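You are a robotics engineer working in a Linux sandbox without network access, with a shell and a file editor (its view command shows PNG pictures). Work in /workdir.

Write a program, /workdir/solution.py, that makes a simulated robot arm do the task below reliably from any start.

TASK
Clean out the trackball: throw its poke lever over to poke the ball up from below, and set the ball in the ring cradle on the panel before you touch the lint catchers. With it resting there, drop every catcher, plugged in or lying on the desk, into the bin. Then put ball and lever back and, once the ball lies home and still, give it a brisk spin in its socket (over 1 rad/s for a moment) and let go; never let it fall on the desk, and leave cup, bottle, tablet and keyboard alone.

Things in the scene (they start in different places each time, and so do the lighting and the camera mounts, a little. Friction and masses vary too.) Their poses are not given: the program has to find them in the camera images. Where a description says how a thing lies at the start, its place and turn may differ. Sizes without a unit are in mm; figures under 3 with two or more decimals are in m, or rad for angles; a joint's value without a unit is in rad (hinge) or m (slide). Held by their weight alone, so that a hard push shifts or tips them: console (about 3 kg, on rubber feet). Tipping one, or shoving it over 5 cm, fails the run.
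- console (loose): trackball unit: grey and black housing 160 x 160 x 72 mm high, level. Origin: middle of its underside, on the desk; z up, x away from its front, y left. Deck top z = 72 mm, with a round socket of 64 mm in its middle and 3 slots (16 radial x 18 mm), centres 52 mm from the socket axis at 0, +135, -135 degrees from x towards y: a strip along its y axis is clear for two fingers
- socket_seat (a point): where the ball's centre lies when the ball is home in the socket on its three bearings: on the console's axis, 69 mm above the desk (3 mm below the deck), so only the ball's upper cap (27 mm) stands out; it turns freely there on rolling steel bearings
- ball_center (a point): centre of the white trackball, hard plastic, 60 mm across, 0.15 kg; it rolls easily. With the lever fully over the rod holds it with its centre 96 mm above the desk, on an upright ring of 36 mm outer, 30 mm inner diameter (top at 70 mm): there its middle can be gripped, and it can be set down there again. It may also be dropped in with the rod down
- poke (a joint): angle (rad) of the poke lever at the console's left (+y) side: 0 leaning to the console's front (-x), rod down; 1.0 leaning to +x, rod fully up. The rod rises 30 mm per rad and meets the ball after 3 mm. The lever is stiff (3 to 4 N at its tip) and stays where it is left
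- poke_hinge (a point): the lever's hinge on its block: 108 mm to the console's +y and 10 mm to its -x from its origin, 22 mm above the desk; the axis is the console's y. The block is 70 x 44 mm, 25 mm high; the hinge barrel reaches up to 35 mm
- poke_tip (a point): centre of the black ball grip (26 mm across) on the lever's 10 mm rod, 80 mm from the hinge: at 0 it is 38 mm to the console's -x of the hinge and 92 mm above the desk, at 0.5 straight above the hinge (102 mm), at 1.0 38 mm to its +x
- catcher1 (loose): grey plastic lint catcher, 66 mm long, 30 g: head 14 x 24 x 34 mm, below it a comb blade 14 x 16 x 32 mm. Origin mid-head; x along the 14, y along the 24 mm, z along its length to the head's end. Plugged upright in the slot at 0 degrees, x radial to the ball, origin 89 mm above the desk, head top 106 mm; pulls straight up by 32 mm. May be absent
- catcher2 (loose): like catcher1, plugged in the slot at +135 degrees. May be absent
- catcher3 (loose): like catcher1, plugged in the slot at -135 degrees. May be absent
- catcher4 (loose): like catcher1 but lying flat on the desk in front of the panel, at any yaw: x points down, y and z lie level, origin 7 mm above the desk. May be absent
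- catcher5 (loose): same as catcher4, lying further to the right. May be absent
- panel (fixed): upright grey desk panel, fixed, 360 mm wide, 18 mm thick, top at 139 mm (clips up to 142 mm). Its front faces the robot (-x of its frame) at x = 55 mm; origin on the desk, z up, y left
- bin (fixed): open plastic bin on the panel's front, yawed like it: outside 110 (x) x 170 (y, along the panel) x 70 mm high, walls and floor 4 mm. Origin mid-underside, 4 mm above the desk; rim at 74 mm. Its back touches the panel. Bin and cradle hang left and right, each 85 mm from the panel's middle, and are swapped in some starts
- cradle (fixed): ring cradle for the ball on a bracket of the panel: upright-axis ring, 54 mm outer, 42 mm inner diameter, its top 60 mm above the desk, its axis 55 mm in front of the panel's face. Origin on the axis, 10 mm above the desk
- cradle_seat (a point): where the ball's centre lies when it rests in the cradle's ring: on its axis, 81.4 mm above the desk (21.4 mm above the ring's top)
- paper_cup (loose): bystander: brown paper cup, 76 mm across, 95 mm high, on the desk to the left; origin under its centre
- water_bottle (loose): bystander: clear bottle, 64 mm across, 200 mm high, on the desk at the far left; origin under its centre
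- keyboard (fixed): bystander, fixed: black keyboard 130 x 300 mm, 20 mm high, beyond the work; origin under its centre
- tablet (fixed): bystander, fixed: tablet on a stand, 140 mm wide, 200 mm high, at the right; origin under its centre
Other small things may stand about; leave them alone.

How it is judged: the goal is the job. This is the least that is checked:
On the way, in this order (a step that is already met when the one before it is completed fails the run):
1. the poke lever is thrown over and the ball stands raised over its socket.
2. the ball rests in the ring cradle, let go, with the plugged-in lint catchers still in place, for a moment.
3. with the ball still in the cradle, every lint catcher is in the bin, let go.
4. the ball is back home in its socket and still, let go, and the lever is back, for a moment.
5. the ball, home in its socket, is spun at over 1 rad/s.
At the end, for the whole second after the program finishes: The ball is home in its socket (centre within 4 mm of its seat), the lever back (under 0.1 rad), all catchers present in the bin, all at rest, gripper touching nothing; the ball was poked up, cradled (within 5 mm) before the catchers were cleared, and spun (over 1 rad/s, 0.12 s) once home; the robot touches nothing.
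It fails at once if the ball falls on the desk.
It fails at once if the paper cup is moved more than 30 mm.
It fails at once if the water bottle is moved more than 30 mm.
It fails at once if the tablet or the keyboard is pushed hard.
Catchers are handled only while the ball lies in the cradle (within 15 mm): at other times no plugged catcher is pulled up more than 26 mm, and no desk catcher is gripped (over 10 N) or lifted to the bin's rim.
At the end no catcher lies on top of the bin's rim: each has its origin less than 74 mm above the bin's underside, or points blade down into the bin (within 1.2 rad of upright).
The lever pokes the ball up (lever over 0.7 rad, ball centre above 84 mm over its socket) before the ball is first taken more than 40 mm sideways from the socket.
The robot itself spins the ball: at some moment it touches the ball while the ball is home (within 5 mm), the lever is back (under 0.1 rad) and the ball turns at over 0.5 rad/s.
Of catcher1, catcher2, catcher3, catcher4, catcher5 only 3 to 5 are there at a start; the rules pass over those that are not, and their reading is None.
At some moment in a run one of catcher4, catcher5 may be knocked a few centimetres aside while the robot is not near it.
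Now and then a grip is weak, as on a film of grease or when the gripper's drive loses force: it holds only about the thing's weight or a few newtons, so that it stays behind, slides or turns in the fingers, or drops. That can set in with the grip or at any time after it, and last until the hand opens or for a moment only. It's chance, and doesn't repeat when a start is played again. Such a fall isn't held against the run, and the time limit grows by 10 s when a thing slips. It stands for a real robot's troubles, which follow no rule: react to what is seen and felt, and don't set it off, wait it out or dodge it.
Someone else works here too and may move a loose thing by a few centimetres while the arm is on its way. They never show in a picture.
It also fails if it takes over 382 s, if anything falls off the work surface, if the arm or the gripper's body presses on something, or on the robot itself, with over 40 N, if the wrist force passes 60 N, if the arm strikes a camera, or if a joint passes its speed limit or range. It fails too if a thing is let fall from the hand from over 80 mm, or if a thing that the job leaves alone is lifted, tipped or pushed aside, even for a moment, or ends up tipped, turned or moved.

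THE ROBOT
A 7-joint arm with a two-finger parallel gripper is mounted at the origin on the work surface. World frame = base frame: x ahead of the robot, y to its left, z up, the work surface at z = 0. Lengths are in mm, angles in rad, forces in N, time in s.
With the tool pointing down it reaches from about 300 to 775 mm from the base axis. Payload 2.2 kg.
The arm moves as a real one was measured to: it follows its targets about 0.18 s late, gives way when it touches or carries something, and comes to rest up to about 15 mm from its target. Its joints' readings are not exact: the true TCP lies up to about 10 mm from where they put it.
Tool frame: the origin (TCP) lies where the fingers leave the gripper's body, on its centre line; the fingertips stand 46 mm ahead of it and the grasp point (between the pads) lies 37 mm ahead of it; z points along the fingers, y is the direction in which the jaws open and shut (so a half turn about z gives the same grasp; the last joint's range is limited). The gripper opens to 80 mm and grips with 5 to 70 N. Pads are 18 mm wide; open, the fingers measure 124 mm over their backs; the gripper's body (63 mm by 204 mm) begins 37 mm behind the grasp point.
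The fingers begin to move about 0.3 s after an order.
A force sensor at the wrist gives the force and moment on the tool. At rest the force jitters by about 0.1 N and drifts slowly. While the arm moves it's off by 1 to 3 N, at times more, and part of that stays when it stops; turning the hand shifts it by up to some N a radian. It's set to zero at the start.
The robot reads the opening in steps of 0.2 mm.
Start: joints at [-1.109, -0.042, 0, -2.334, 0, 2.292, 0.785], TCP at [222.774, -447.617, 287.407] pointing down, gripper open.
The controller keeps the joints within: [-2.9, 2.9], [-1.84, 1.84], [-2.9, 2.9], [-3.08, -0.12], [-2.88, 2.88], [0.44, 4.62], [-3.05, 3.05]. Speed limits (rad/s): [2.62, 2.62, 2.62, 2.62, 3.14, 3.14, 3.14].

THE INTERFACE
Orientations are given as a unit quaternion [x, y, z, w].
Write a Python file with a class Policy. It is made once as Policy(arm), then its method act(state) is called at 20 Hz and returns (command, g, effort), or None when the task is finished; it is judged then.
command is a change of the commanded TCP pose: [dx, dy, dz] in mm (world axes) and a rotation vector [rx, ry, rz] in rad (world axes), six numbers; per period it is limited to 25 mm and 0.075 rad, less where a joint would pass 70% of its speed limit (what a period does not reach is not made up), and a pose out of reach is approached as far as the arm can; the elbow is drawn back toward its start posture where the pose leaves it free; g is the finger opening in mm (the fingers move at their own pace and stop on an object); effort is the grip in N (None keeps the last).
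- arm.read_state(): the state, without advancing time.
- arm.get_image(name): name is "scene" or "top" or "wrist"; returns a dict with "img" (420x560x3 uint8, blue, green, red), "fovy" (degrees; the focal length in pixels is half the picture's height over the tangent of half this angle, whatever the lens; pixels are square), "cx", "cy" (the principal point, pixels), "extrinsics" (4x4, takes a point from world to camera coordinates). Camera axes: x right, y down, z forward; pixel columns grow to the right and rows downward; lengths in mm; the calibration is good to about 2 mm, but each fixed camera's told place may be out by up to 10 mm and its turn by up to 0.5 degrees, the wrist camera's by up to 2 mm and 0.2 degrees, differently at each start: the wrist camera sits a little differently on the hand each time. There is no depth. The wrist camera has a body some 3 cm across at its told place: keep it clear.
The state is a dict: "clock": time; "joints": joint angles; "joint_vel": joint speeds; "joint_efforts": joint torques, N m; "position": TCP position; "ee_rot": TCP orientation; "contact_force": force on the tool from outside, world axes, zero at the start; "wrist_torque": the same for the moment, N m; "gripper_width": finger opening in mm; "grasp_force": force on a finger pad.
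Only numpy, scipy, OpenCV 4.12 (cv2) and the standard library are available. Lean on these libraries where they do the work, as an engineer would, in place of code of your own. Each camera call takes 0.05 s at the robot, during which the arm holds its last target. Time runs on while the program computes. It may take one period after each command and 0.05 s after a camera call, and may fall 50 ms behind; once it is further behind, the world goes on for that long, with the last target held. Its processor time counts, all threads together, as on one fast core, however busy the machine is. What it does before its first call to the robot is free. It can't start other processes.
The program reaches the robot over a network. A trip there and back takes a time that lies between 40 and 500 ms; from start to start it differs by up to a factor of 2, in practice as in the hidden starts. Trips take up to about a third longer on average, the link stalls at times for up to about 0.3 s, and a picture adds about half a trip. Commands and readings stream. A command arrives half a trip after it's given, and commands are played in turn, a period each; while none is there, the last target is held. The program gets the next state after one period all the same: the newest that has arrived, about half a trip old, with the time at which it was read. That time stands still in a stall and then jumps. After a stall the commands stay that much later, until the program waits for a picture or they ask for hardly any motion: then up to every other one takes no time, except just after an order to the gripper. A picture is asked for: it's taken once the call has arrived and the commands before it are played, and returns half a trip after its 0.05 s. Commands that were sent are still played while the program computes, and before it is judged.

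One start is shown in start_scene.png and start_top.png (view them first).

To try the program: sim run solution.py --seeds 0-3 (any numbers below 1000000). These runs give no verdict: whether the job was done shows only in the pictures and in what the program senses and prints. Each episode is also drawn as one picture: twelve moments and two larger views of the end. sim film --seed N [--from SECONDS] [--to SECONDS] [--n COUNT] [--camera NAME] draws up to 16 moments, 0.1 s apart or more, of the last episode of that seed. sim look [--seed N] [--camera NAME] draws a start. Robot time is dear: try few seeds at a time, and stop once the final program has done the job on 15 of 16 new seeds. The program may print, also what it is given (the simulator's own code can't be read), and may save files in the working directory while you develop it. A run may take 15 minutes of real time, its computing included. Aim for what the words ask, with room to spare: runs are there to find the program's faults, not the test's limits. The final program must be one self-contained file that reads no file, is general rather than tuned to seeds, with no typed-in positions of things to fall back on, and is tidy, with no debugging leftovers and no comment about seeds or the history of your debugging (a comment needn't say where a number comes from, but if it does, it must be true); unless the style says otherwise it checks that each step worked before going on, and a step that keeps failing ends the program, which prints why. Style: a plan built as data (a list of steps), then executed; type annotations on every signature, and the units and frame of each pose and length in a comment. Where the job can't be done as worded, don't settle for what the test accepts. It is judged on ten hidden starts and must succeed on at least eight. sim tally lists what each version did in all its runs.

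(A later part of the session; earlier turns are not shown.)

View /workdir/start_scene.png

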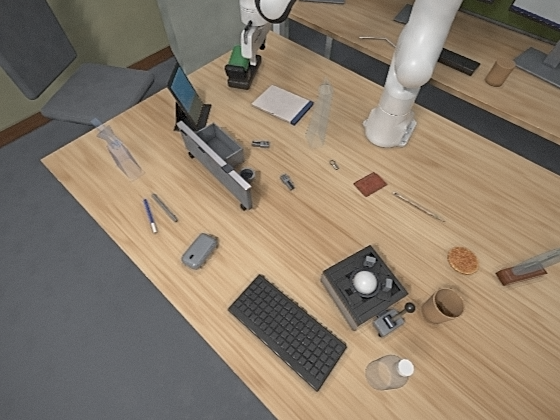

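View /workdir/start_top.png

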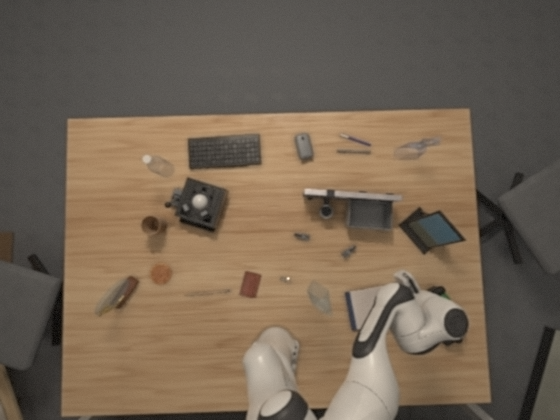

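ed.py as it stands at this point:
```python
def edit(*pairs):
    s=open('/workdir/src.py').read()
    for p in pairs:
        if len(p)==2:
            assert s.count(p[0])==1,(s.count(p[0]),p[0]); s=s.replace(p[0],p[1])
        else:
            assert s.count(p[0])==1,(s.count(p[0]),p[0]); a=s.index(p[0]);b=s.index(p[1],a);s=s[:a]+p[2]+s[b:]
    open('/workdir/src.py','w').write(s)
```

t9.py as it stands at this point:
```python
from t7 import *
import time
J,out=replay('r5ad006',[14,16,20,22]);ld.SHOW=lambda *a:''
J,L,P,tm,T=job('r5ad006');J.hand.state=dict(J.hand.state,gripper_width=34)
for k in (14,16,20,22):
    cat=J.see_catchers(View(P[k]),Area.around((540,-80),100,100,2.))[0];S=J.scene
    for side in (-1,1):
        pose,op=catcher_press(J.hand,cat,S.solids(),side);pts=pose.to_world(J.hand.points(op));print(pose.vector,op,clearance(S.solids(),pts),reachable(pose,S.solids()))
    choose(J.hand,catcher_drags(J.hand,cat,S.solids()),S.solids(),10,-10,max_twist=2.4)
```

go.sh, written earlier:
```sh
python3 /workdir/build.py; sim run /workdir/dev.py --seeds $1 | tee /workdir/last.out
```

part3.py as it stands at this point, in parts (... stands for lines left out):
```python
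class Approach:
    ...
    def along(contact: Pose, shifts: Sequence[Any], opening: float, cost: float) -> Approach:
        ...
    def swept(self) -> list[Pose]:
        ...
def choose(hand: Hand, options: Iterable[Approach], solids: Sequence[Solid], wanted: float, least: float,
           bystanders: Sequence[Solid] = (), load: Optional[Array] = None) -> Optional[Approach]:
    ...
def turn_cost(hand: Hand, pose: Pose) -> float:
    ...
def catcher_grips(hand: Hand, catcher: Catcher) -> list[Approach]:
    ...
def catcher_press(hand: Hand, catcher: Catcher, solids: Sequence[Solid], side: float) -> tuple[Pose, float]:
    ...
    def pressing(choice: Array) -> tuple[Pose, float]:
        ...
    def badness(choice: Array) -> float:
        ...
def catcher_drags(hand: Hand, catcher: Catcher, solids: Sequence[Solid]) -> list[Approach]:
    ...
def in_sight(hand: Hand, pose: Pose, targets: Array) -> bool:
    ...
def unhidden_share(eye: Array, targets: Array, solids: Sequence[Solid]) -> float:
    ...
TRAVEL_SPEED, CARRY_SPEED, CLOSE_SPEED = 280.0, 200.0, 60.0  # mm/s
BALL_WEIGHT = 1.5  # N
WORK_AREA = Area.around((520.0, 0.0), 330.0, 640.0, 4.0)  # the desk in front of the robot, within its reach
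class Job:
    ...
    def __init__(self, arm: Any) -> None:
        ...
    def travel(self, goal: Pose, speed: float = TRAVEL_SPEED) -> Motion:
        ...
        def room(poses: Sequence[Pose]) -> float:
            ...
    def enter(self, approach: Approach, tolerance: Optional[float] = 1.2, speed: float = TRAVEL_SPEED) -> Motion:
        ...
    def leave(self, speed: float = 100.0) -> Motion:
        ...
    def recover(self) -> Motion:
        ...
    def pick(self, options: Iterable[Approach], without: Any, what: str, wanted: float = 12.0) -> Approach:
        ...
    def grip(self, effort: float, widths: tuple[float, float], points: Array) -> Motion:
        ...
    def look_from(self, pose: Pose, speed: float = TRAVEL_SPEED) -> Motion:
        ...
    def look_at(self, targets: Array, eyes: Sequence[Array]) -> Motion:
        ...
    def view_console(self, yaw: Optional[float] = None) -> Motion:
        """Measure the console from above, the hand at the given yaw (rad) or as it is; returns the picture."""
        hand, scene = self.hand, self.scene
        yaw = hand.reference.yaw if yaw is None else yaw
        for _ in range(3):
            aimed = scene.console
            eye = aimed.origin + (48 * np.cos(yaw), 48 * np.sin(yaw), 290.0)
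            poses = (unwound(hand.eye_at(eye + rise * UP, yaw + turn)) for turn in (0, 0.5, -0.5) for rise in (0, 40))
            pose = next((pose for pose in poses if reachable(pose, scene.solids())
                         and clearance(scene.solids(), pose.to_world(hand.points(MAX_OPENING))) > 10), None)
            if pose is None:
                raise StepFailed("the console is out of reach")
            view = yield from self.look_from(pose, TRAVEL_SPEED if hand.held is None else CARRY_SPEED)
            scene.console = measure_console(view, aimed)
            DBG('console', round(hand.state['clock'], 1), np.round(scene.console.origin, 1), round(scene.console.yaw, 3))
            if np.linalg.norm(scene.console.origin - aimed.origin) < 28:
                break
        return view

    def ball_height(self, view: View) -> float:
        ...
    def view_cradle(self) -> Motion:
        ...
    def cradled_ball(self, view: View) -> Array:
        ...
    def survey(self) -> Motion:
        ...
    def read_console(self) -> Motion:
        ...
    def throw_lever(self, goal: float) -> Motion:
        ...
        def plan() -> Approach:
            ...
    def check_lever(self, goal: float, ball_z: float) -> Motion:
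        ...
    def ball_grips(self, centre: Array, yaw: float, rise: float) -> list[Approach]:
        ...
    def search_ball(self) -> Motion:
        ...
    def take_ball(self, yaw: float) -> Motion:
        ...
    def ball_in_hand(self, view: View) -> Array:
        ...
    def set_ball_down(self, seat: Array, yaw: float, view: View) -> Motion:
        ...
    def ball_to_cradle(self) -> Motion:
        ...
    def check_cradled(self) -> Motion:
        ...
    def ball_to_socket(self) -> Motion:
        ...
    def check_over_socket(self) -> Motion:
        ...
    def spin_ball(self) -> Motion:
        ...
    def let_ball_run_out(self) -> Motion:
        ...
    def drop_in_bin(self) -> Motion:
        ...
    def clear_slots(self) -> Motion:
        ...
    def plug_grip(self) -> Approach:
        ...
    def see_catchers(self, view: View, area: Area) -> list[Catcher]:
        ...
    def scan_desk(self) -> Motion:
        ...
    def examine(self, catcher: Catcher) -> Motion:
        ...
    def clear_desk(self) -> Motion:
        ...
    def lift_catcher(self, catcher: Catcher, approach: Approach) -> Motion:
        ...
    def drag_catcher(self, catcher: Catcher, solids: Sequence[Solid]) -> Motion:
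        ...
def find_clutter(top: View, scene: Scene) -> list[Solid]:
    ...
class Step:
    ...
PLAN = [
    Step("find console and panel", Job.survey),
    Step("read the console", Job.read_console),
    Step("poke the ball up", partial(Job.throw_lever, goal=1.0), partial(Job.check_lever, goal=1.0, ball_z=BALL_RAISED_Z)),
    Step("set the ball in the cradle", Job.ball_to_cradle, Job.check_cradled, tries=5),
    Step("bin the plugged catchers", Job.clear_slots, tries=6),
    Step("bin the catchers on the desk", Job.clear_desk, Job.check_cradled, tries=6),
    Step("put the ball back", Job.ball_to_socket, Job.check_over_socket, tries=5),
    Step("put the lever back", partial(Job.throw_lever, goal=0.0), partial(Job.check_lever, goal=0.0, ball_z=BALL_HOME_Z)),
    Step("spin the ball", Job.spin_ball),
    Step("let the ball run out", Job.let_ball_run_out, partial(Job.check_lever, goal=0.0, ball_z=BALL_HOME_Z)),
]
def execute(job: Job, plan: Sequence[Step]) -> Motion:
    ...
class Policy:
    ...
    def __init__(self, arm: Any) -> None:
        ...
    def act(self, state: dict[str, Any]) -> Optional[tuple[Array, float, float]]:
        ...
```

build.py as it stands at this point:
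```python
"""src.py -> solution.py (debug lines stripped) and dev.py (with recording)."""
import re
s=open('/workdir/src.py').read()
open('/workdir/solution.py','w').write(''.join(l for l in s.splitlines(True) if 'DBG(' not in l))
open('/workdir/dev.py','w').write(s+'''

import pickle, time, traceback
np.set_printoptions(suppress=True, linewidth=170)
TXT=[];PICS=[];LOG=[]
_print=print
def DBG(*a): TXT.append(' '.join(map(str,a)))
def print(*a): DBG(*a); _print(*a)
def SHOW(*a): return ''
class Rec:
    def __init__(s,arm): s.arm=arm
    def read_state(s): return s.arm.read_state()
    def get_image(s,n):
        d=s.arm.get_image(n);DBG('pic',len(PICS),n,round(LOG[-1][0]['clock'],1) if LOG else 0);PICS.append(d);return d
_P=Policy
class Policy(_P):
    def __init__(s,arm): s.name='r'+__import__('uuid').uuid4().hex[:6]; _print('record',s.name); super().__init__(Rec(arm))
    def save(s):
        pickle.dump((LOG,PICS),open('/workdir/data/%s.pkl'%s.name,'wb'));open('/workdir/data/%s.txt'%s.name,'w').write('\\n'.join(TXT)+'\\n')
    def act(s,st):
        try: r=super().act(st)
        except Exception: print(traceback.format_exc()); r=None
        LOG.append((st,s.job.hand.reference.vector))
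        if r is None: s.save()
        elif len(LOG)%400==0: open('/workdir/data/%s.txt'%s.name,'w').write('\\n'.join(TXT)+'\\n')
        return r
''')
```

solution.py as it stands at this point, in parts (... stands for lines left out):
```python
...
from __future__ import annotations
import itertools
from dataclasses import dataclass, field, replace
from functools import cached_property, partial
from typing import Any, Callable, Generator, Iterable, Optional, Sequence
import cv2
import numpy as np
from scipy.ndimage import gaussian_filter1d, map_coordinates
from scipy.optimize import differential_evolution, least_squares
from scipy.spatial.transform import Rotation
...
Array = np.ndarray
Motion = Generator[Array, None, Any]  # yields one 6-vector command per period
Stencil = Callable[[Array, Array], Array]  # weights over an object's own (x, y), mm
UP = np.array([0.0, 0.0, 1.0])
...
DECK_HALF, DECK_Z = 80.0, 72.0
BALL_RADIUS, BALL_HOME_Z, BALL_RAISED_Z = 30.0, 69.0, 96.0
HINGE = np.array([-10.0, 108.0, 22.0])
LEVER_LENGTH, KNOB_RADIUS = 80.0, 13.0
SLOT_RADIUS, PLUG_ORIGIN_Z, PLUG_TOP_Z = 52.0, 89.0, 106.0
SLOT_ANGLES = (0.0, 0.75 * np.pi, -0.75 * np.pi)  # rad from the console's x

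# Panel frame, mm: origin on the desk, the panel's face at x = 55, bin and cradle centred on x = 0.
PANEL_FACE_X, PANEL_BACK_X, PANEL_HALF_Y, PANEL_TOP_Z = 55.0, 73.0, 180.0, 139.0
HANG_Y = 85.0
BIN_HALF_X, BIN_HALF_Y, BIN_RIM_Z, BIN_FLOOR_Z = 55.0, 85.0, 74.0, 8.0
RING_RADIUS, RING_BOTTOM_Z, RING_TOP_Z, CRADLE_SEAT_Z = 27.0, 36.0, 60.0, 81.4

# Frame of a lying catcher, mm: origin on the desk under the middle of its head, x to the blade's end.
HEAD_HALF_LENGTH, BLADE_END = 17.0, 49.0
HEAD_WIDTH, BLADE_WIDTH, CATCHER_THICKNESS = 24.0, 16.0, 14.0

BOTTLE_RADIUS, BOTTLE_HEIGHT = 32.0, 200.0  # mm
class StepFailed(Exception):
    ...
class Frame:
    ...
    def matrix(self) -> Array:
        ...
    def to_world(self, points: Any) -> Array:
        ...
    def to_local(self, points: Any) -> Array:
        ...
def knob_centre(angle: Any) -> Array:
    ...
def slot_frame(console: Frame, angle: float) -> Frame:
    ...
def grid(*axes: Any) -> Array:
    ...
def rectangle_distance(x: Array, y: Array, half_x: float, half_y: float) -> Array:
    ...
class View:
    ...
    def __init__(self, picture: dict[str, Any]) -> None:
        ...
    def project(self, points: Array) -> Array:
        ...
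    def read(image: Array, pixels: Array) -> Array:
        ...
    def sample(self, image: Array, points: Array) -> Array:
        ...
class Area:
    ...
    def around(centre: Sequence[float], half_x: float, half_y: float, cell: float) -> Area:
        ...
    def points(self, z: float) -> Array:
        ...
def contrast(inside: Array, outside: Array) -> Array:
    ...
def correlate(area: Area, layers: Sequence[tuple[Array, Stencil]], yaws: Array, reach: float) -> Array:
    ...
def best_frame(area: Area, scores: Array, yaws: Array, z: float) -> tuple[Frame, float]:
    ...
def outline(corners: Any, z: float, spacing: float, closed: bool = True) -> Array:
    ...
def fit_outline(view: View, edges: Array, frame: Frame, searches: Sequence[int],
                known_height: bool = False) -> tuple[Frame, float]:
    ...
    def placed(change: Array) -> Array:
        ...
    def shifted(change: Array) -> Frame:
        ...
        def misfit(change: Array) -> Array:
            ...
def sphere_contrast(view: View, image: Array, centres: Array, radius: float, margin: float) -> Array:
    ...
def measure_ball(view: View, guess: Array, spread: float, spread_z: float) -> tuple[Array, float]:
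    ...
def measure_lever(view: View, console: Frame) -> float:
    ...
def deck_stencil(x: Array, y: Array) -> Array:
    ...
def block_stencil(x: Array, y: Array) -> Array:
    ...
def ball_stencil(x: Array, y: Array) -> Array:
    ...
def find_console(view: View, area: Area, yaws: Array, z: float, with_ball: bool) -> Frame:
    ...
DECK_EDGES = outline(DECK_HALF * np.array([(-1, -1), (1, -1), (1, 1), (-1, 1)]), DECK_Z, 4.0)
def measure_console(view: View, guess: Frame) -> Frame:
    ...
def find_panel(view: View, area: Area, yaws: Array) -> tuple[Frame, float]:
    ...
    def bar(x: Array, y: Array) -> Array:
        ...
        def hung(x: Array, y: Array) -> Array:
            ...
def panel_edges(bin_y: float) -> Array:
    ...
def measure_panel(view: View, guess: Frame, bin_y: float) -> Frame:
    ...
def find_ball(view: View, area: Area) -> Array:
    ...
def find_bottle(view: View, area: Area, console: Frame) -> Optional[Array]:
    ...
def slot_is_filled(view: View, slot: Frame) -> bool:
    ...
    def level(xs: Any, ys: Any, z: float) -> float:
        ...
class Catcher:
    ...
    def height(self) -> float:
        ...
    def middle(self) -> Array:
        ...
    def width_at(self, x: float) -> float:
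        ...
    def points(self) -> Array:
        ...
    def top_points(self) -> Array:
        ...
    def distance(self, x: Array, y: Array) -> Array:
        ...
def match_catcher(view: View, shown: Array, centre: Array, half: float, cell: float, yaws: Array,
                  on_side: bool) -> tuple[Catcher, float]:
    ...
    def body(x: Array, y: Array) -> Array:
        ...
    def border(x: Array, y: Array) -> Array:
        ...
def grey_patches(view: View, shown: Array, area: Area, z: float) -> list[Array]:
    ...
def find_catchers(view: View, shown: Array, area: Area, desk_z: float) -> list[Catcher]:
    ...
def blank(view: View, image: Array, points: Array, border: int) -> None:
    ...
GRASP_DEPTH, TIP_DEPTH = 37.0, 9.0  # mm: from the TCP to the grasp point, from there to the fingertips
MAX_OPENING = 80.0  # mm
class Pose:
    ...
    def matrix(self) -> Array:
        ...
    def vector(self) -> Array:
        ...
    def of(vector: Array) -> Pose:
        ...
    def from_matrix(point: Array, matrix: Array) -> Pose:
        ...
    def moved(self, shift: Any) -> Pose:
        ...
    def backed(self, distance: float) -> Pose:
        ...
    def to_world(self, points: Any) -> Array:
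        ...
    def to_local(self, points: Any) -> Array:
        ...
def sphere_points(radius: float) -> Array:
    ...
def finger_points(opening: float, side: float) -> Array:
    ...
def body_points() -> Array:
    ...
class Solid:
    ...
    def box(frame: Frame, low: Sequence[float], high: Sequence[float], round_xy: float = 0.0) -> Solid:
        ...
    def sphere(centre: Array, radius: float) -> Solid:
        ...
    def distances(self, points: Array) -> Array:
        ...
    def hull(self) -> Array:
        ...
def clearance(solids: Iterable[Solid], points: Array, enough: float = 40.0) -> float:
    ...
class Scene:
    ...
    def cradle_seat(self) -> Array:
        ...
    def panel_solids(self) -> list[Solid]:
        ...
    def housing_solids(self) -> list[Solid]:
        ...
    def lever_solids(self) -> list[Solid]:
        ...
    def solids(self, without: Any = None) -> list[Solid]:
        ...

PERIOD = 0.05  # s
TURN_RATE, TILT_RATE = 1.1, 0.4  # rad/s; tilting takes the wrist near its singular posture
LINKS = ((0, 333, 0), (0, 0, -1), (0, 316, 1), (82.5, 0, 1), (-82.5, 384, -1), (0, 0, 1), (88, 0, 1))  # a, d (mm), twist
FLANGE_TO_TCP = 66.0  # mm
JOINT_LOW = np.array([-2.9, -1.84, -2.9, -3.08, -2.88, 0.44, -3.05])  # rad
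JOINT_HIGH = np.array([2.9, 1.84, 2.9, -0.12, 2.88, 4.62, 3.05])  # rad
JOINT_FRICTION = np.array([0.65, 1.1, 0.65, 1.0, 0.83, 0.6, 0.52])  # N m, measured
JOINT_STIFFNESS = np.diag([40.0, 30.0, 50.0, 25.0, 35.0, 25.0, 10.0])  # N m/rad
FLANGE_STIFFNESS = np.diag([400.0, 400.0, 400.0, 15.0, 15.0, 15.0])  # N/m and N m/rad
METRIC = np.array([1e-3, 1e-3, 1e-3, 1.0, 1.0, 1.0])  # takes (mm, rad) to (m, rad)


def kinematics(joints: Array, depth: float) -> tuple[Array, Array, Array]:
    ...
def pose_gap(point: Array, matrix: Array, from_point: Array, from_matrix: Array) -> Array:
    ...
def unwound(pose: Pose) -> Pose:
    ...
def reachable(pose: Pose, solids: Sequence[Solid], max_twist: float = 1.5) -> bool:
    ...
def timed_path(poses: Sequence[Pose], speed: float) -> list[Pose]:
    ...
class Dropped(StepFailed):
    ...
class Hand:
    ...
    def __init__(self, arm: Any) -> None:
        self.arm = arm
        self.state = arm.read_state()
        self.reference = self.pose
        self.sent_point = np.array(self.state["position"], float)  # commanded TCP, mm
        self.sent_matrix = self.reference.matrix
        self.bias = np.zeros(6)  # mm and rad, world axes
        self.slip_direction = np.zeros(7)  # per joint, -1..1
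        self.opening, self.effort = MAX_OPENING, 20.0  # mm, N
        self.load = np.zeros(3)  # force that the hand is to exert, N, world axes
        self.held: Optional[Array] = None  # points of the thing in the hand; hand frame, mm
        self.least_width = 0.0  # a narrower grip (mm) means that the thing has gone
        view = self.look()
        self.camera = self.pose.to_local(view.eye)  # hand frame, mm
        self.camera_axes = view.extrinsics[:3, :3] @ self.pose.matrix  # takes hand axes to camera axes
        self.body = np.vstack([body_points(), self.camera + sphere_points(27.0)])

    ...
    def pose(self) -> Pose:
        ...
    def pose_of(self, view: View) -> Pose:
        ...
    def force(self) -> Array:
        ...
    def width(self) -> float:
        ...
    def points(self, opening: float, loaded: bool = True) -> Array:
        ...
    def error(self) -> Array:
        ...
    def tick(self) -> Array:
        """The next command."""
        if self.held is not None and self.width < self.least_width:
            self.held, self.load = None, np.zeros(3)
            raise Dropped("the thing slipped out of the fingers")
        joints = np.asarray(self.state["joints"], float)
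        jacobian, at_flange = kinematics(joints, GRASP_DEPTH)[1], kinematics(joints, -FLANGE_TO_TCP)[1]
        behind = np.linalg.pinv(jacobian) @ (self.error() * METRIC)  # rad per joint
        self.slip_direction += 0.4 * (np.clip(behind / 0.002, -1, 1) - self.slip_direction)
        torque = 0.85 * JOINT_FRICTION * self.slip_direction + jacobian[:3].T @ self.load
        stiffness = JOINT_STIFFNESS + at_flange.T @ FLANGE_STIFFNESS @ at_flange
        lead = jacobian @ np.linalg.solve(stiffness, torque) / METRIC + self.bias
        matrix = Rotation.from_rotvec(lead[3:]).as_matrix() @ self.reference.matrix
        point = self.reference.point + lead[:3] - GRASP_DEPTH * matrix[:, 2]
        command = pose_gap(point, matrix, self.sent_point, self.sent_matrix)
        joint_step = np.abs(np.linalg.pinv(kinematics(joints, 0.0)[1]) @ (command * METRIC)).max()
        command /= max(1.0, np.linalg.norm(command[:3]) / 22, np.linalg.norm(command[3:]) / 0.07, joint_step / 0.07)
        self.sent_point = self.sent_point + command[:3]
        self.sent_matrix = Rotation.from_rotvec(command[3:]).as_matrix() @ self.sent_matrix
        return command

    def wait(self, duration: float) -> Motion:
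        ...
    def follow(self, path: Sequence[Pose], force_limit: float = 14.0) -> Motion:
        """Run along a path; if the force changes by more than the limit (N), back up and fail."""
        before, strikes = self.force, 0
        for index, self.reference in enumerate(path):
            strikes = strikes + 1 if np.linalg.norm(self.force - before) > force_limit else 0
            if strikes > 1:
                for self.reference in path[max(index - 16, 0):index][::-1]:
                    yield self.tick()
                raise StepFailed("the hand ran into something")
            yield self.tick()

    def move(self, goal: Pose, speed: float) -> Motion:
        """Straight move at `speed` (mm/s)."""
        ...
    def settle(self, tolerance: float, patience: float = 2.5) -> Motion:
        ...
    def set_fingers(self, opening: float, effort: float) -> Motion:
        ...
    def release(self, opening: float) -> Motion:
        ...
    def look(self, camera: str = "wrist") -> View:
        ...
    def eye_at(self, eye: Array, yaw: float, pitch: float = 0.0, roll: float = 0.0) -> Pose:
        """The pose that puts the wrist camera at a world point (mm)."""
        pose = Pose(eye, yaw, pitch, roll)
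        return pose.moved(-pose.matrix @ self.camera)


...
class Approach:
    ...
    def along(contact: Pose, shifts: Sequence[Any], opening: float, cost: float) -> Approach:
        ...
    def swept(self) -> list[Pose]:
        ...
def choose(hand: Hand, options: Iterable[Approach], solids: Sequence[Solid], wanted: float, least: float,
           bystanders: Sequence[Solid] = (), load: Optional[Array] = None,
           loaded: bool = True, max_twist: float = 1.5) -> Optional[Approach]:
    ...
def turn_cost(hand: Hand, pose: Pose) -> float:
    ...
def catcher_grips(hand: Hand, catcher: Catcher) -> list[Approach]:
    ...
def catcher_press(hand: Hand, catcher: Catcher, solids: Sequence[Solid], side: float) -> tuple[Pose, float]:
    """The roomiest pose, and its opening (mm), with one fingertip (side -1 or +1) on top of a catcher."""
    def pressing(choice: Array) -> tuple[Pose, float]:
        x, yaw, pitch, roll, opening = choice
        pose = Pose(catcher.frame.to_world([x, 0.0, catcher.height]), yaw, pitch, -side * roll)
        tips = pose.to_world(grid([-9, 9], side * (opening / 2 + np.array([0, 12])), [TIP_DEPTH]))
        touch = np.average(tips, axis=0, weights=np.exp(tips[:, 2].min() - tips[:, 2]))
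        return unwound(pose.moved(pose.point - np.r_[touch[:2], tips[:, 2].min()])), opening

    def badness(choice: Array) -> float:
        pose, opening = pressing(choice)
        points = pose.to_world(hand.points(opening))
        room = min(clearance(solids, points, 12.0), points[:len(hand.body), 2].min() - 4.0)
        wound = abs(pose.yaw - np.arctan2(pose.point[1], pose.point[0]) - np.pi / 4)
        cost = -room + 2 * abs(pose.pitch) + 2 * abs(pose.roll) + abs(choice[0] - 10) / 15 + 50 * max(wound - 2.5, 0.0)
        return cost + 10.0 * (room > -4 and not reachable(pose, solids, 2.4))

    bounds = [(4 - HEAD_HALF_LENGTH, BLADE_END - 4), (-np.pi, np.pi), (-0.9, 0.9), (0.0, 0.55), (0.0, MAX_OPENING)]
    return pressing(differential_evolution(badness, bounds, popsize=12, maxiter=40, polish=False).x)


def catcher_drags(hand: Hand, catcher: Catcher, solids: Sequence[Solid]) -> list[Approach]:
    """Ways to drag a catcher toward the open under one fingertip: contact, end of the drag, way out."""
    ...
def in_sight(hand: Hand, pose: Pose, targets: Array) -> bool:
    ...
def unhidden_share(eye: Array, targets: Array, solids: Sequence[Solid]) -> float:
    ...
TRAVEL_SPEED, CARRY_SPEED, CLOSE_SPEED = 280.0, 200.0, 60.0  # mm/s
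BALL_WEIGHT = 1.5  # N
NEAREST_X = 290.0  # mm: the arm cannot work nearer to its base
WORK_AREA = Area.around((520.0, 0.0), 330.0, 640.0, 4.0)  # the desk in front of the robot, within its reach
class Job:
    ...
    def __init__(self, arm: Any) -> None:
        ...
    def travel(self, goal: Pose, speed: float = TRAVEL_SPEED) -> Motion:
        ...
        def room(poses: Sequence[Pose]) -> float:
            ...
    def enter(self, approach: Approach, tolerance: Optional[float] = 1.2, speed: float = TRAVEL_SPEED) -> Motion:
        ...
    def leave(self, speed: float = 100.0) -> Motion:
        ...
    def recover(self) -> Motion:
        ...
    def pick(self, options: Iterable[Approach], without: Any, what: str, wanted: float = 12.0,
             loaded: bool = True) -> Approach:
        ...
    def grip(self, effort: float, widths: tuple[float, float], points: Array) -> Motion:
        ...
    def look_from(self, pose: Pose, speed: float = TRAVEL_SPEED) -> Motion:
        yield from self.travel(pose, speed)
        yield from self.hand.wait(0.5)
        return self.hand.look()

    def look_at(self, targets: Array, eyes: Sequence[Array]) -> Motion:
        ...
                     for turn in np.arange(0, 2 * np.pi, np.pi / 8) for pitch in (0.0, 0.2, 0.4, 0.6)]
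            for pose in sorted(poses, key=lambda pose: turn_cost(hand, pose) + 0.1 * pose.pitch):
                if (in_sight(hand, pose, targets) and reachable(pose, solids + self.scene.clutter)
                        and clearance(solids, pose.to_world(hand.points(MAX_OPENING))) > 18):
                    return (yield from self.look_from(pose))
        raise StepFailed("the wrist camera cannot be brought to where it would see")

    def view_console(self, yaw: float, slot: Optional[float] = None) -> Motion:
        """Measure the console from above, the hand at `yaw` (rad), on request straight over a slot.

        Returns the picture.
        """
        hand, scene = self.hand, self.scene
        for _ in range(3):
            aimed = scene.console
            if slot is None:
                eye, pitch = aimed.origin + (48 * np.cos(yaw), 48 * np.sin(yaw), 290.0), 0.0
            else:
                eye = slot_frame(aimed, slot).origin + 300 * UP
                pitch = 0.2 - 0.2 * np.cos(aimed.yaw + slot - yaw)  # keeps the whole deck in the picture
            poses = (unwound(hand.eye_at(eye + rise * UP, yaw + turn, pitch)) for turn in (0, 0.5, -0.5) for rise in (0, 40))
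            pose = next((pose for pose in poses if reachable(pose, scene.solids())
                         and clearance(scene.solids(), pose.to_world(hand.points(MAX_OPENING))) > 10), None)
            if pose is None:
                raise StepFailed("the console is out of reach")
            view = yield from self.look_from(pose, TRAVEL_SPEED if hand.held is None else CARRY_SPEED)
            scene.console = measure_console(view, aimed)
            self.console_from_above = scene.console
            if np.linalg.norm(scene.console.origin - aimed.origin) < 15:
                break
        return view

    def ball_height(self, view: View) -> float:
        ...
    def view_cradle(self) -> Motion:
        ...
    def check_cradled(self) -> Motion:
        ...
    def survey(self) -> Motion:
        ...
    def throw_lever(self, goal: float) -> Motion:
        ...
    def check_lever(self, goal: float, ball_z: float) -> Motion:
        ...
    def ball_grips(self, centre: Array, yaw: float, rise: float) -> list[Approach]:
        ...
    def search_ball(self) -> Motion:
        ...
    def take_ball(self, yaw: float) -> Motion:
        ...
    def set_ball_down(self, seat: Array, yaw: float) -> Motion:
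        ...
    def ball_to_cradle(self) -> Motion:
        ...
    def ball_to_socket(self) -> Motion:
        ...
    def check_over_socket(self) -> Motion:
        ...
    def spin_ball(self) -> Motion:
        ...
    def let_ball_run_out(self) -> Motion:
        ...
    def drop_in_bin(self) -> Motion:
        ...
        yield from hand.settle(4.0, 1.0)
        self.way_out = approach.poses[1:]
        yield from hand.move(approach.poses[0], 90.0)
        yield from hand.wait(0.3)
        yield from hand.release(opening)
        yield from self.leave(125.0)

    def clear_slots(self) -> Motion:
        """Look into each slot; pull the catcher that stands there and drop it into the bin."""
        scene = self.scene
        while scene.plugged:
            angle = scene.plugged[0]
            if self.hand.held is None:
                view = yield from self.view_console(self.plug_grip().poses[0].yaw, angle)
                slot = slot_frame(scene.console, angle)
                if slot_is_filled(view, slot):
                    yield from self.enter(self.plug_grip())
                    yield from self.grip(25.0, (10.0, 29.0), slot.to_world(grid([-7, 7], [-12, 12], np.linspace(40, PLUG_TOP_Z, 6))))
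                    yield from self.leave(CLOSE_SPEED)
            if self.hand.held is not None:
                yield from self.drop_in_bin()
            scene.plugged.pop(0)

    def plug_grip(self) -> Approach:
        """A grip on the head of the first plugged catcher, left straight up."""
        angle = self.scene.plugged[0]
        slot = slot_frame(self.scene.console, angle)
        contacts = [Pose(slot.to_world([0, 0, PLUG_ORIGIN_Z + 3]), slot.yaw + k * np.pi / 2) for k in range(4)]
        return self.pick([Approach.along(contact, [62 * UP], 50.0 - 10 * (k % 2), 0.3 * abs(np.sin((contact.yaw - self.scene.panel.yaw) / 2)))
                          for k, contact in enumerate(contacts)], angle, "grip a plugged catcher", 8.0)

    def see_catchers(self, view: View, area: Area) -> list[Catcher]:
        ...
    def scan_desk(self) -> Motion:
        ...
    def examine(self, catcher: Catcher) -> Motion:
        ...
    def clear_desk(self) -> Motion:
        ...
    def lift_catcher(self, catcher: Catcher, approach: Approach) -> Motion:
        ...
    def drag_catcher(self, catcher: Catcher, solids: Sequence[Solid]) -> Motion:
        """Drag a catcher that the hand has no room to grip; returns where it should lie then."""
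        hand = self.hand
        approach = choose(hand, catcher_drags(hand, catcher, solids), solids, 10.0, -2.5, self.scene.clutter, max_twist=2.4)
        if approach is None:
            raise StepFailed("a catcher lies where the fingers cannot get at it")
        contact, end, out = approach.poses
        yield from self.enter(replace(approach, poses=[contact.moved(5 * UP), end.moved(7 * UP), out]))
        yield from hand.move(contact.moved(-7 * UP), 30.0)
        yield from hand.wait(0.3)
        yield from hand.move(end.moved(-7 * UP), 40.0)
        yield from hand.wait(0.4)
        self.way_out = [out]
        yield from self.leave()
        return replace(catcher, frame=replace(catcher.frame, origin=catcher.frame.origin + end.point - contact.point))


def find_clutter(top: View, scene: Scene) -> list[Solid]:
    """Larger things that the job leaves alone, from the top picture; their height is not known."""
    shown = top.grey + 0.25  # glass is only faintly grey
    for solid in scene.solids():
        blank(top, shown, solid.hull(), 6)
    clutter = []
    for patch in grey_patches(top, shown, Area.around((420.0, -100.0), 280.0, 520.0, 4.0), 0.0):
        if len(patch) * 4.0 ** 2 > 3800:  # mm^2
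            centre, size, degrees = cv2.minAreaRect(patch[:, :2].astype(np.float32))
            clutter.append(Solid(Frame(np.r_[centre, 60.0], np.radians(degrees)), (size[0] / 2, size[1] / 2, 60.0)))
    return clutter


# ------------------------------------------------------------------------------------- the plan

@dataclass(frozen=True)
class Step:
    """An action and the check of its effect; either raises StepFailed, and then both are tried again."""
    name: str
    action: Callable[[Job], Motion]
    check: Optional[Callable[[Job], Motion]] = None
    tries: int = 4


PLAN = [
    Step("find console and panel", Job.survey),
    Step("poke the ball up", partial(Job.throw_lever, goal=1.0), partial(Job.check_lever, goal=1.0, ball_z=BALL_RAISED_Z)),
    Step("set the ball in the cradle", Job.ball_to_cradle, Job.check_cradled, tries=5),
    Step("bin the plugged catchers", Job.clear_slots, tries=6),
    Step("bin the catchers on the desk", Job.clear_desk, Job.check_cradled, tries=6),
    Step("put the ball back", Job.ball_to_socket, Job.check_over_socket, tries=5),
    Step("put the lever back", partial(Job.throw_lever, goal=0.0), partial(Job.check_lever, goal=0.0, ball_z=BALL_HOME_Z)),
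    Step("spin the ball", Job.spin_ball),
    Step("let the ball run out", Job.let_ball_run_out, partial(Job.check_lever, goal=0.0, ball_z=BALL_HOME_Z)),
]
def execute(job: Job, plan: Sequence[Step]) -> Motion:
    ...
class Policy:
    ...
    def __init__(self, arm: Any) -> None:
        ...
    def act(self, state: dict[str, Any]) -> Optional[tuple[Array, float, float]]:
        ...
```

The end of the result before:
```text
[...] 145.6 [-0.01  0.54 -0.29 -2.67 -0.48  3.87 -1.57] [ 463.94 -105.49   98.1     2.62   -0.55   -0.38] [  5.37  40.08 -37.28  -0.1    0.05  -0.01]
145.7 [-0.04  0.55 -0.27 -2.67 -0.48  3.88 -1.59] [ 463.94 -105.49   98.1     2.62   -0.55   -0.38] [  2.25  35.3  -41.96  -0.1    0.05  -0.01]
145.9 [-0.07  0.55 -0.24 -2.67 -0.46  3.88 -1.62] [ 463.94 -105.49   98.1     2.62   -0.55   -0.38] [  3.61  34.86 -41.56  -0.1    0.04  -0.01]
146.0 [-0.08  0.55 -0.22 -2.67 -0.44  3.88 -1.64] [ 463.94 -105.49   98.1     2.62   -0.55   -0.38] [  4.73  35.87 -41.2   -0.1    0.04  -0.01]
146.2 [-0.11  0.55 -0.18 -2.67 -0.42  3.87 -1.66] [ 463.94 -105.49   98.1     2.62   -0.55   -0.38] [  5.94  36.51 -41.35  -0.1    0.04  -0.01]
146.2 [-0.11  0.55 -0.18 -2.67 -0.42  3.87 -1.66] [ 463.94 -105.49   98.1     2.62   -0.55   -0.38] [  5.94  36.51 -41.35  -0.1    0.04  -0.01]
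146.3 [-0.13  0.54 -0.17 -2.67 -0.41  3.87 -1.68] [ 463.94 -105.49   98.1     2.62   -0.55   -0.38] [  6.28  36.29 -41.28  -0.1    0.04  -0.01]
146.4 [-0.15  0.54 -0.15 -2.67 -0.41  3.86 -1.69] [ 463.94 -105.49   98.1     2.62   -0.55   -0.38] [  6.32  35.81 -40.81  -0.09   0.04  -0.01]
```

```bash
cd /workdir; python3 - <<'E'
from ed import edit
edit(
("yaw, pitch, -side * roll)","yaw, pitch, roll)"),
("points[:len(hand.body), 2].min() - 4.0)","points[:len(hand.body), 2].min() - 4.0,\n                   2 * (points[:, 2].min() - catcher.frame.origin[2] - 5.0))"),
("(0.0, 0.55), (0.0, MAX_OPENING)]","(-0.55, 0.55), (0.0, MAX_OPENING)]"),
("27.0, 36.0, 60.0, 81.4","27.0, 33.0, 60.0, 81.4"),
("[contact.moved(5 * UP), end.moved(7 * UP), out]","[contact.moved(4 * UP), end.moved(5 * UP), out]"),
("JOINT_FRICTION =","JOINT_STEP = np.array([0.055, 0.06, 0.055, 0.06, 0.06, 0.07, 0.085])  # rad per period, well under the controller's cap\nJOINT_FRICTION ="),
('''        joint_step = np.abs(''','''        self.sent_point = self.sent''','''        joint_step = np.linalg.pinv(kinematics(joints + behind, 0.0)[1]) @ (command * METRIC)
        self.overload = max(np.linalg.norm(command[:3]) / 22, np.linalg.norm(command[3:]) / 0.07,
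                            np.abs(joint_step / JOINT_STEP).max())
        command /= max(1.0, self.overload)
'''),
("        self.slip_direction = np.zeros(7)","        self.overload = 0.0  # the last step as a multiple of what one period allows\n        self.slip_direction = np.zeros(7)"),
('''                raise StepFailed("the hand ran into something")
            yield self.tick()
''','''                raise StepFailed("the hand ran into something")
            yield self.tick()
            if self.overload > 1.5:
                yield self.tick()
'''),
('''        yield from self.hand.wait(0.5)
        return self.hand.look()''','''        yield from self.hand.settle(10.0, 4.0)
        return self.hand.look()'''),
('''    def view_console(''','''            poses = (unwound''','''    def view_console(self, yaw: float) -> Motion:
        """Measure the console from above with the hand at `yaw` (rad); returns the picture."""
        hand, scene = self.hand, self.scene
        for _ in range(3):
            aimed = scene.console
            eye = aimed.origin + (48 * np.cos(yaw), 48 * np.sin(yaw), 290.0)
'''),
("hand.eye_at(eye + rise * UP, yaw + turn, pitch))","hand.eye_at(eye + rise * UP, yaw + turn))"),
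('''    def clear_slots''','''    def plug_grip''','''    def read_slots(self) -> Motion:
        """Look straight down into each slot, to see which hold a catcher."""
        scene, filled = self.scene, []
        view = yield from self.view_console(scene.console.yaw)
        for angle in SLOT_ANGLES:
            slot = slot_frame(scene.console, angle)
            if np.linalg.norm((view.eye - slot.origin)[:2]) > 18:
                view = yield from self.look_at(slot.to_world(grid([-10, 10], [-20, 20], [DECK_Z])),
                                               [slot.origin + z * UP for z in (290, 330)])
            if slot_is_filled(view, slot):
                filled.append(angle)
        scene.plugged = filled

    def clear_slots(self) -> Motion:
        """Pull the plugged catchers and drop them into the bin."""
        scene = self.scene
        if self.hand.held is not None:
            yield from self.drop_in_bin()
        yield from self.read_slots()
        while scene.plugged:
            yield from self.view_console(self.plug_grip().poses[0].yaw)
            yield from self.enter(self.plug_grip())
            body = grid([-7, 7], [-12, 12], np.linspace(40, PLUG_TOP_Z, 6))  # slot frame, mm
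            yield from self.grip(25.0, (10.0, 29.0), slot_frame(scene.console, scene.plugged[0]).to_world(body))
            yield from self.leave(CLOSE_SPEED)
            yield from self.drop_in_bin()
            scene.plugged.pop(0)

    def check_slots_empty(self) -> Motion:
        yield from self.read_slots()
        if self.scene.plugged:
            raise StepFailed("a catcher is still plugged in")

'''),
("Job.clear_slots, tries=6","Job.clear_slots, Job.check_slots_empty, tries=6"),
)
E
sed -i 's/        if r is None: s.save()/        if r is None or len(LOG)%1500==0: s.save()/' build.py
time python3 t9.py | tail -28 | grep -v '^$\|patch\|reg'
```

```text
clutter [(array([ 202., -444.,   60.]), array([176.,  62.,  60.])), (array([ 174., -172.,   60.]), array([40., 34., 60.])), (array([ 434., -598.,   60.]), array([66., 53., 60.]))]
[543.27 -96.16  27.91   0.34  -0.07   0.15] 24.18308967406691 -9.611610234413352 True
[519.03 -60.85  41.51   0.03   0.6    0.32] 46.331802931634876 0.11436227149941658 False
choose [ 539.23 -113.22   31.76    0.54    0.69    0.06] 45.1251049899479 1.64 room -2.0
[ 527.88 -128.21   33.51    0.07    0.66   -0.02] 63.009836517644686 -0.7552051115471856 True
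[489.73 -66.05  40.72   0.72   0.84   0.26] 68.4617180868149 -0.026518394879477825 True
choose [516.54 -62.9   46.78  -0.03   0.58   0.5 ] 50.82505104760757 1.82 room -1.9
[ 528.34 -123.16   31.99    0.07    0.65    0.04] 53.77539681815308 -0.33496981120065517 False
[507.14 -63.63  46.05   0.03   0.77   0.52] 54.93827061156148 0.7198901288910795 False
choose [514.08 -60.15  43.15   0.06   0.61   0.35] 53.47653838155634 1.8 room -1.0
[562.99 -71.44  31.37   1.62   0.28  -0.  ] 34.25177389601021 -9.206836905084607 True
[ 525.67 -123.97   29.61    3.03   -0.63   -0.12] 65.6464271273357 -0.8493225386429468 True
choose [524.43 -61.19  45.14  -0.39   0.65   0.48] 47.49242286075608 1.76 room 1.1

real	1m10.712s
user	1m10.903s
sys	0m0.112s
```

```bash
cd /workdir; sh go.sh 1-1;  sed -n '/done: set the ball/,/done: bin the catchers on/p' $(ls -t data/r*.txt|head -1) | grep -v '^$'
```

```text
seed 1: ran (265.9 s, 21.1 s of it while the program computed)
  peaks (forces smoothed over 0.04 s; joint_speed as a share of its limit): {'wrist_N': 9.39, 'joint_speed': 0.7}; upsets: ['catcher5 knocked at 44.3 s']
  printed:
    record rc9309b
       6.2 s  done: find console and panel
      24.8 s  done: poke the ball up
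      43.2 s  done: set the ball in the cradle
      88.2 s  done: bin the plugged catchers
     156.1 s  bin the catchers on the desk, try 1: the fingers closed to 8 mm with 19 N
     208.6 s  done: bin the catchers on the desk
     228.7 s  done: put the ball back
     243.1 s  done: put the lever back
     252.6 s  done: spin the ball
     264.1 s  done: let the ball run out
seed 1 drawn, picture: /workdir/pics/film_40_1.png
1 run
  43.2 s  done: set the ball in the cradle
settle 45.9 13 [ 0.  -1.4 -1.1] [-0.002  0.001 -0.   ] [ 1.6 -0.3  3.2] [0.4 1.4 0.1]
pic 8 wrist 45.9
console 45.9 [464.8  56.2   2.4] 0.117
slot 0.39
settle 47.8 5 [ 0.7  2.2 -1.2] [-0.003  0.005  0.007] [ 1.7 -0.1  3.1] [0.6 1.5 0.3]
pic 9 wrist 47.7
slot 1.6
settle 49.6 6 [ 0.9  0.  -0.7] [-0.001  0.001 -0.002] [1.9 0.1 2.9] [0.3 1.2 0.1]
pic 10 wrist 49.6
slot 1.95
choose [423.97  88.45  94.38  -0.67   0.     0.  ] 50.0 0.1 room 8.0
settle 51.9 5 [ 0.1 -0.7  1.2] [ 0.003 -0.001 -0.003] [ 1.9 -0.   3.1] [0.4 0.3 0.3]
pic 11 wrist 51.8
console 51.9 [466.8  56.6   2.6] 0.117
choose [425.99  88.8   94.61  -0.67   0.     0.  ] 50.0 0.1 room 8.0
settle 53.8 8 [-0.6  1.4  1.4] [ 0.002 -0.002  0.004] [1.7 0.4 3.6] [0.2 0.5 0.1]
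settle 56.0 8 [ 0.7 -0.6 -0.5] [ 0.001 -0.002 -0.002] [1.9 0.6 3.4] [0.5 0.6 0.1]
grip 57.0 23.816 24.960643351078033 [ 0.56 -0.29 -0.48  0.   -0.    0.  ] [0.5 0.2 0. ]
choose [ 550.06 -297.68   84.3     0.01    0.3     0.  ] 41.816 0.68 room 12.0
settle 61.9 3 [-1.6 -1.5  2.9] [-0.007  0.002  0.003] [1.7 0.4 3.8] [0.2 1.3 0.4]
choose [434.56  15.76  94.61  -0.67   0.     0.  ] 40.0 0.1 room 8.0
settle 68.1 8 [-0.4  2.6 -1. ] [-0.001 -0.001  0.006] [1.6 0.7 3.6] [0.6 0.4 0.4]
pic 12 wrist 68.0
console 68.1 [466.8  56.5   2.6] 0.117
choose [434.59  15.65  94.65  -0.67   0.     0.  ] 40.0 0.1 room 8.0
settle 70.0 7 [-0.4 -1.   0.9] [-0.    -0.    -0.003] [1.6 0.6 3.8] [0.4 0.4 0.2]
settle 72.8 19 [ 0.5  0.2 -0.8] [ 0. -0. -0.] [2.2 1.  3. ] [0.2 0.5 0.5]
grip 73.8 13.969000000000001 24.733801782131195 [ 0.18  1.28 -1.02  0.    0.    0.  ] [0.3 0.  0.8]
choose [ 550.45 -234.64   86.67    0.01    0.3     0.  ] 31.969 0.68 room 12.0
settle 77.8 3 [-1.3 -2.2  2.5] [-0.003  0.    -0.   ] [2.  0.7 3.3] [0.  1.2 0.3]
settle 84.4 21 [-0.4 -3.2 -1.5] [-0.004  0.002 -0.002] [1.8 0.9 2.8] [0.5 1.2 0.1]
pic 13 wrist 84.3
console 84.4 [464.9  56.    2.6] 0.116
slot 0.39
settle 86.3 5 [ 0.3  2.  -0.9] [-0.002  0.006  0.007] [1.9 1.2 2.7] [0.7 1.3 0.5]
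pic 14 wrist 86.3
slot 0.36
settle 88.2 6 [ 0.8 -0.8 -0.3] [ 0.001  0.001 -0.004] [2.  1.1 2.7] [0.5 1.4 0.2]
pic 15 wrist 88.1
slot 0.41
  88.2 s  done: bin the plugged catchers
settle 91.3 19 [-0.8 -2.4  0.3] [-0.008  0.006 -0.002] [1.8 0.5 2.8] [0.  1.2 0.2]
pic 16 wrist 91.3
reg 0.54 [-8.2 -2.4  0. ] 0.34 [-3.7 -1.6  0. ]
patch [372. -80.   6.] 1280.0 0.74 1.0 False [366. -68.   6.] 5.2
patch [519. -94.   6.] 328.0 0.2 0.24 False [528. -91.   6.] 0.45
settle 94.2 5 [-0.4 -0.7 -1.6] [ 0.005  0.003 -0.006] [1.8 0.5 2.6] [0.1 1.1 0.7]
pic 17 wrist 94.2
reg 0.0 [0. 0. 0.] 0.0 [0. 0. 0.]
patch [250.  50.   6.] 296.0 -0.04 0.0 True [217.  17.   6.] 1.89
patch [375. -73.   6.] 1264.0 0.87 1.0 False [369. -62.   6.] 5.2
choose [383.66 -90.15  18.48  -1.08  -0.5    0.  ] 38.0 0.84 room 12.0
settle 98.6 2 [ 0.2  0.5 -0.1] [ 0.004  0.    -0.003] [1.8 0.5 2.6] [ 0.2 -0.4 -0.5]
settle 100.6 2 [ 0.  -0.4 -0.3] [ 0.002 -0.004  0.001] [1.8 0.5 2.5] [ 0.2 -0.4 -0.4]
grip 102.1 15.800999999999998 24.66711397945147 [-0.03 -0.43 -1.57  0.   -0.    0.  ] [ 0.3 -0.3 -0.6]
choose [ 562.95 -264.96   76.92    0.01    0.45    0.  ] 33.801 0.88 room 12.0
settle 107.2 2 [-0.3 -1.1  1. ] [-0.004 -0.002 -0.   ] [1.8 0.3 2.7] [-0.   1.1  0.6]
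settle 113.5 19 [ 0.8 -0.2 -0.4] [ 0.002 -0.004 -0.001] [2.  0.4 2.6] [0.4 1.1 0.4]
pic 18 wrist 113.5
reg 0.47 [-7.9 -1.   0. ] 0.42 [-3.7 -1.2  0. ]
patch [518. -94.   6.] 296.0 0.18 0.23 False [528. -91.   6.] 0.46
settle 119.6 62 [ 2.2  6.8 -6.2] [ 0.005 -0.007 -0.007] [ 14.9  31.1 -23.2] [-0.4  1.2  0.9]
pic 19 wrist 119.6
reg 0.52 [-2.8 -0.1  0. ] 0.69 [-1.6  2.9  0. ]
patch [524. -85.   6.] 456.0 0.29 0.49 False [529. -86.   6.] 0.55
choose [523.24 -69.21  43.73  -0.53   0.7    0.51] 38.28782969367238 1.93 room -0.2
settle 130.8 6 [-0.2 -0.9 -0.4] [-0.007 -0.002 -0.019] [ 14.9  31.  -23.3] [-0.6  0.9  0.9]
settle 136.5 49 [ 3.4  3.8 -3.4] [-0.002 -0.     0.012] [ 20.3  36.4 -27.8] [-7.  -2.2  6.6]
settle 144.9 2 [-7.2 -4.   4.4] [-0.052  0.055  0.011] [ 19.4  36.  -27.3] [0.5 0.7 0.5]
pic 20 wrist 144.8
reg 0.25 [-2.5 -5.2  0. ] 0.42 [1.5 4.6 0. ]
patch [ 481. -122.    6.] 1240.0 0.85 1.0 False [ 470. -128.    6.] 0.52
choose [ 458.85 -134.93   24.49    0.02    0.25    0.17] 66.0 2.3 room 10.3
settle 150.0 24 [-2.2 -0.2  0.4] [-0.01   0.008  0.002] [ 13.2  34.9 -23.7] [0.2 1.  0.5]
settle 152.8 20 [ 0.   0.2 -0.9] [ 0.002  0.002 -0.003] [ 11.4  33.1 -24.5] [0.4 1.7 0.6]
grip 154.7 8.244 19.492384360637516 [-3.55  1.44 -6.97  0.01  0.01 -0.  ] [0.2 1.5 5.3]
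 156.1 s  bin the catchers on the desk, try 1: the fingers closed to 8 mm with 19 N
settle 161.0 27 [0.9 0.2 0.9] [-0.001 -0.002  0.011] [ 11.6  33.2 -24.3] [0.3 1.4 0.6]
pic 21 wrist 160.9
reg 0.52 [-9.2  1.5  0. ] 0.43 [-4.  -1.2  0. ]
patch [ 478. -118.    6.] 1220.0 0.72 1.0 False [ 465. -119.    6.] 0.1
settle 163.8 7 [0.6 2.3 1.8] [-0.005  0.003  0.014] [ 11.7  33.5 -24.1] [0.1 1.1 0.3]
pic 22 wrist 163.8
reg 0.24 [-4.5 -0.2  0. ] 0.28 [0. 0. 0.]
patch [ 481. -113.    6.] 1260.0 0.86 1.0 False [ 468. -115.    6.] 0.13
choose [ 475.41 -156.95   32.14   -0.2     0.22   -0.02] 71.69900452860301 0.56 room 10.0
settle 173.9 4 [-0.8 -1.2  1.4] [-0.001  0.011  0.   ] [ 11.6  33.4 -23.9] [0.3 1.2 0.4]
settle 177.8 13 [ 0.2 -0.5 -0.3] [-0.006  0.009  0.005] [ 11.5  32.8 -24.4] [0.3 1.4 0.2]
settle 184.2 4 [ 1.3 -0.3 -2.6] [-0.002 -0.     0.008] [ 11.7  32.7 -24.7] [0.8 1.1 0.4]
pic 23 wrist 184.1
reg 0.0 [0. 0. 0.] 0.0 [0. 0. 0.]
patch [ 411. -136.    6.] 1240.0 0.84 1.0 False [ 399. -134.    6.] 6.14
choose [ 431.04 -138.42   20.18   -0.14    0.      0.17] 38.0 0.99 room 11.1
settle 186.7 2 [-0.9 -0.4  2.2] [-0.005  0.001  0.013] [ 11.6  32.6 -24.4] [0.4 1.1 0.2]
settle 188.6 2 [ 0.2  0.3 -0. ] [-0.001 -0.002  0.009] [ 11.6  32.7 -24.4] [0.5 1.1 0.2]
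grip 190.1 16.488 23.20674639826393 [ 0.32  0.07 -0.68  0.   -0.    0.01] [ 0.6  1.  -0. ]
choose [ 569.11 -296.44   75.84    0.01    0.45    0.  ] 34.488 1.17 room 12.0
settle 194.0 3 [-0.3 -1.1  2.4] [ 0.005 -0.011 -0.009] [ 11.6  32.6 -24.1] [0.2 1.5 0.1]
settle 200.2 17 [1.4 0.7 1.3] [ 0.006 -0.011  0.006] [ 11.7  32.4 -23.9] [0.2 1.3 0.3]
pic 24 wrist 200.1
reg 0.45 [-7.5 -1.8  0. ] 0.39 [-4.  -1.2  0. ]
settle 202.8 8 [-0.3  2.5 -0.1] [0.008 0.003 0.003] [ 11.7  32.7 -23.9] [0.2 1.4 0.4]
pic 25 wrist 202.8
reg 0.88 [-1.3 -0.2  0. ] 0.54 [4.  3.1 0. ]
patch [274. -43.   6.] 228.0 -0.41 0.18 True [245. -60.   6.] 3.37
settle 206.0 2 [ 2.2  1.8 -0.8] [ 0.033 -0.032 -0.01 ] [ 12.  33. -24.] [-0.5  1.9  0.6]
pic 26 wrist 205.9
reg 0.0 [0. 0. 0.] 0.36 [-5.1  1.1  0. ]
settle 208.6 4 [0.4 1.4 0.3] [ 0.001 -0.004  0.003] [ 12.   33.1 -24. ] [0.4 1.7 0.1]
pic 27 wrist 208.5
cradled [-0.4 -0.4  0. ] 0.41
 208.6 s  done: bin the catchers on the desk
```

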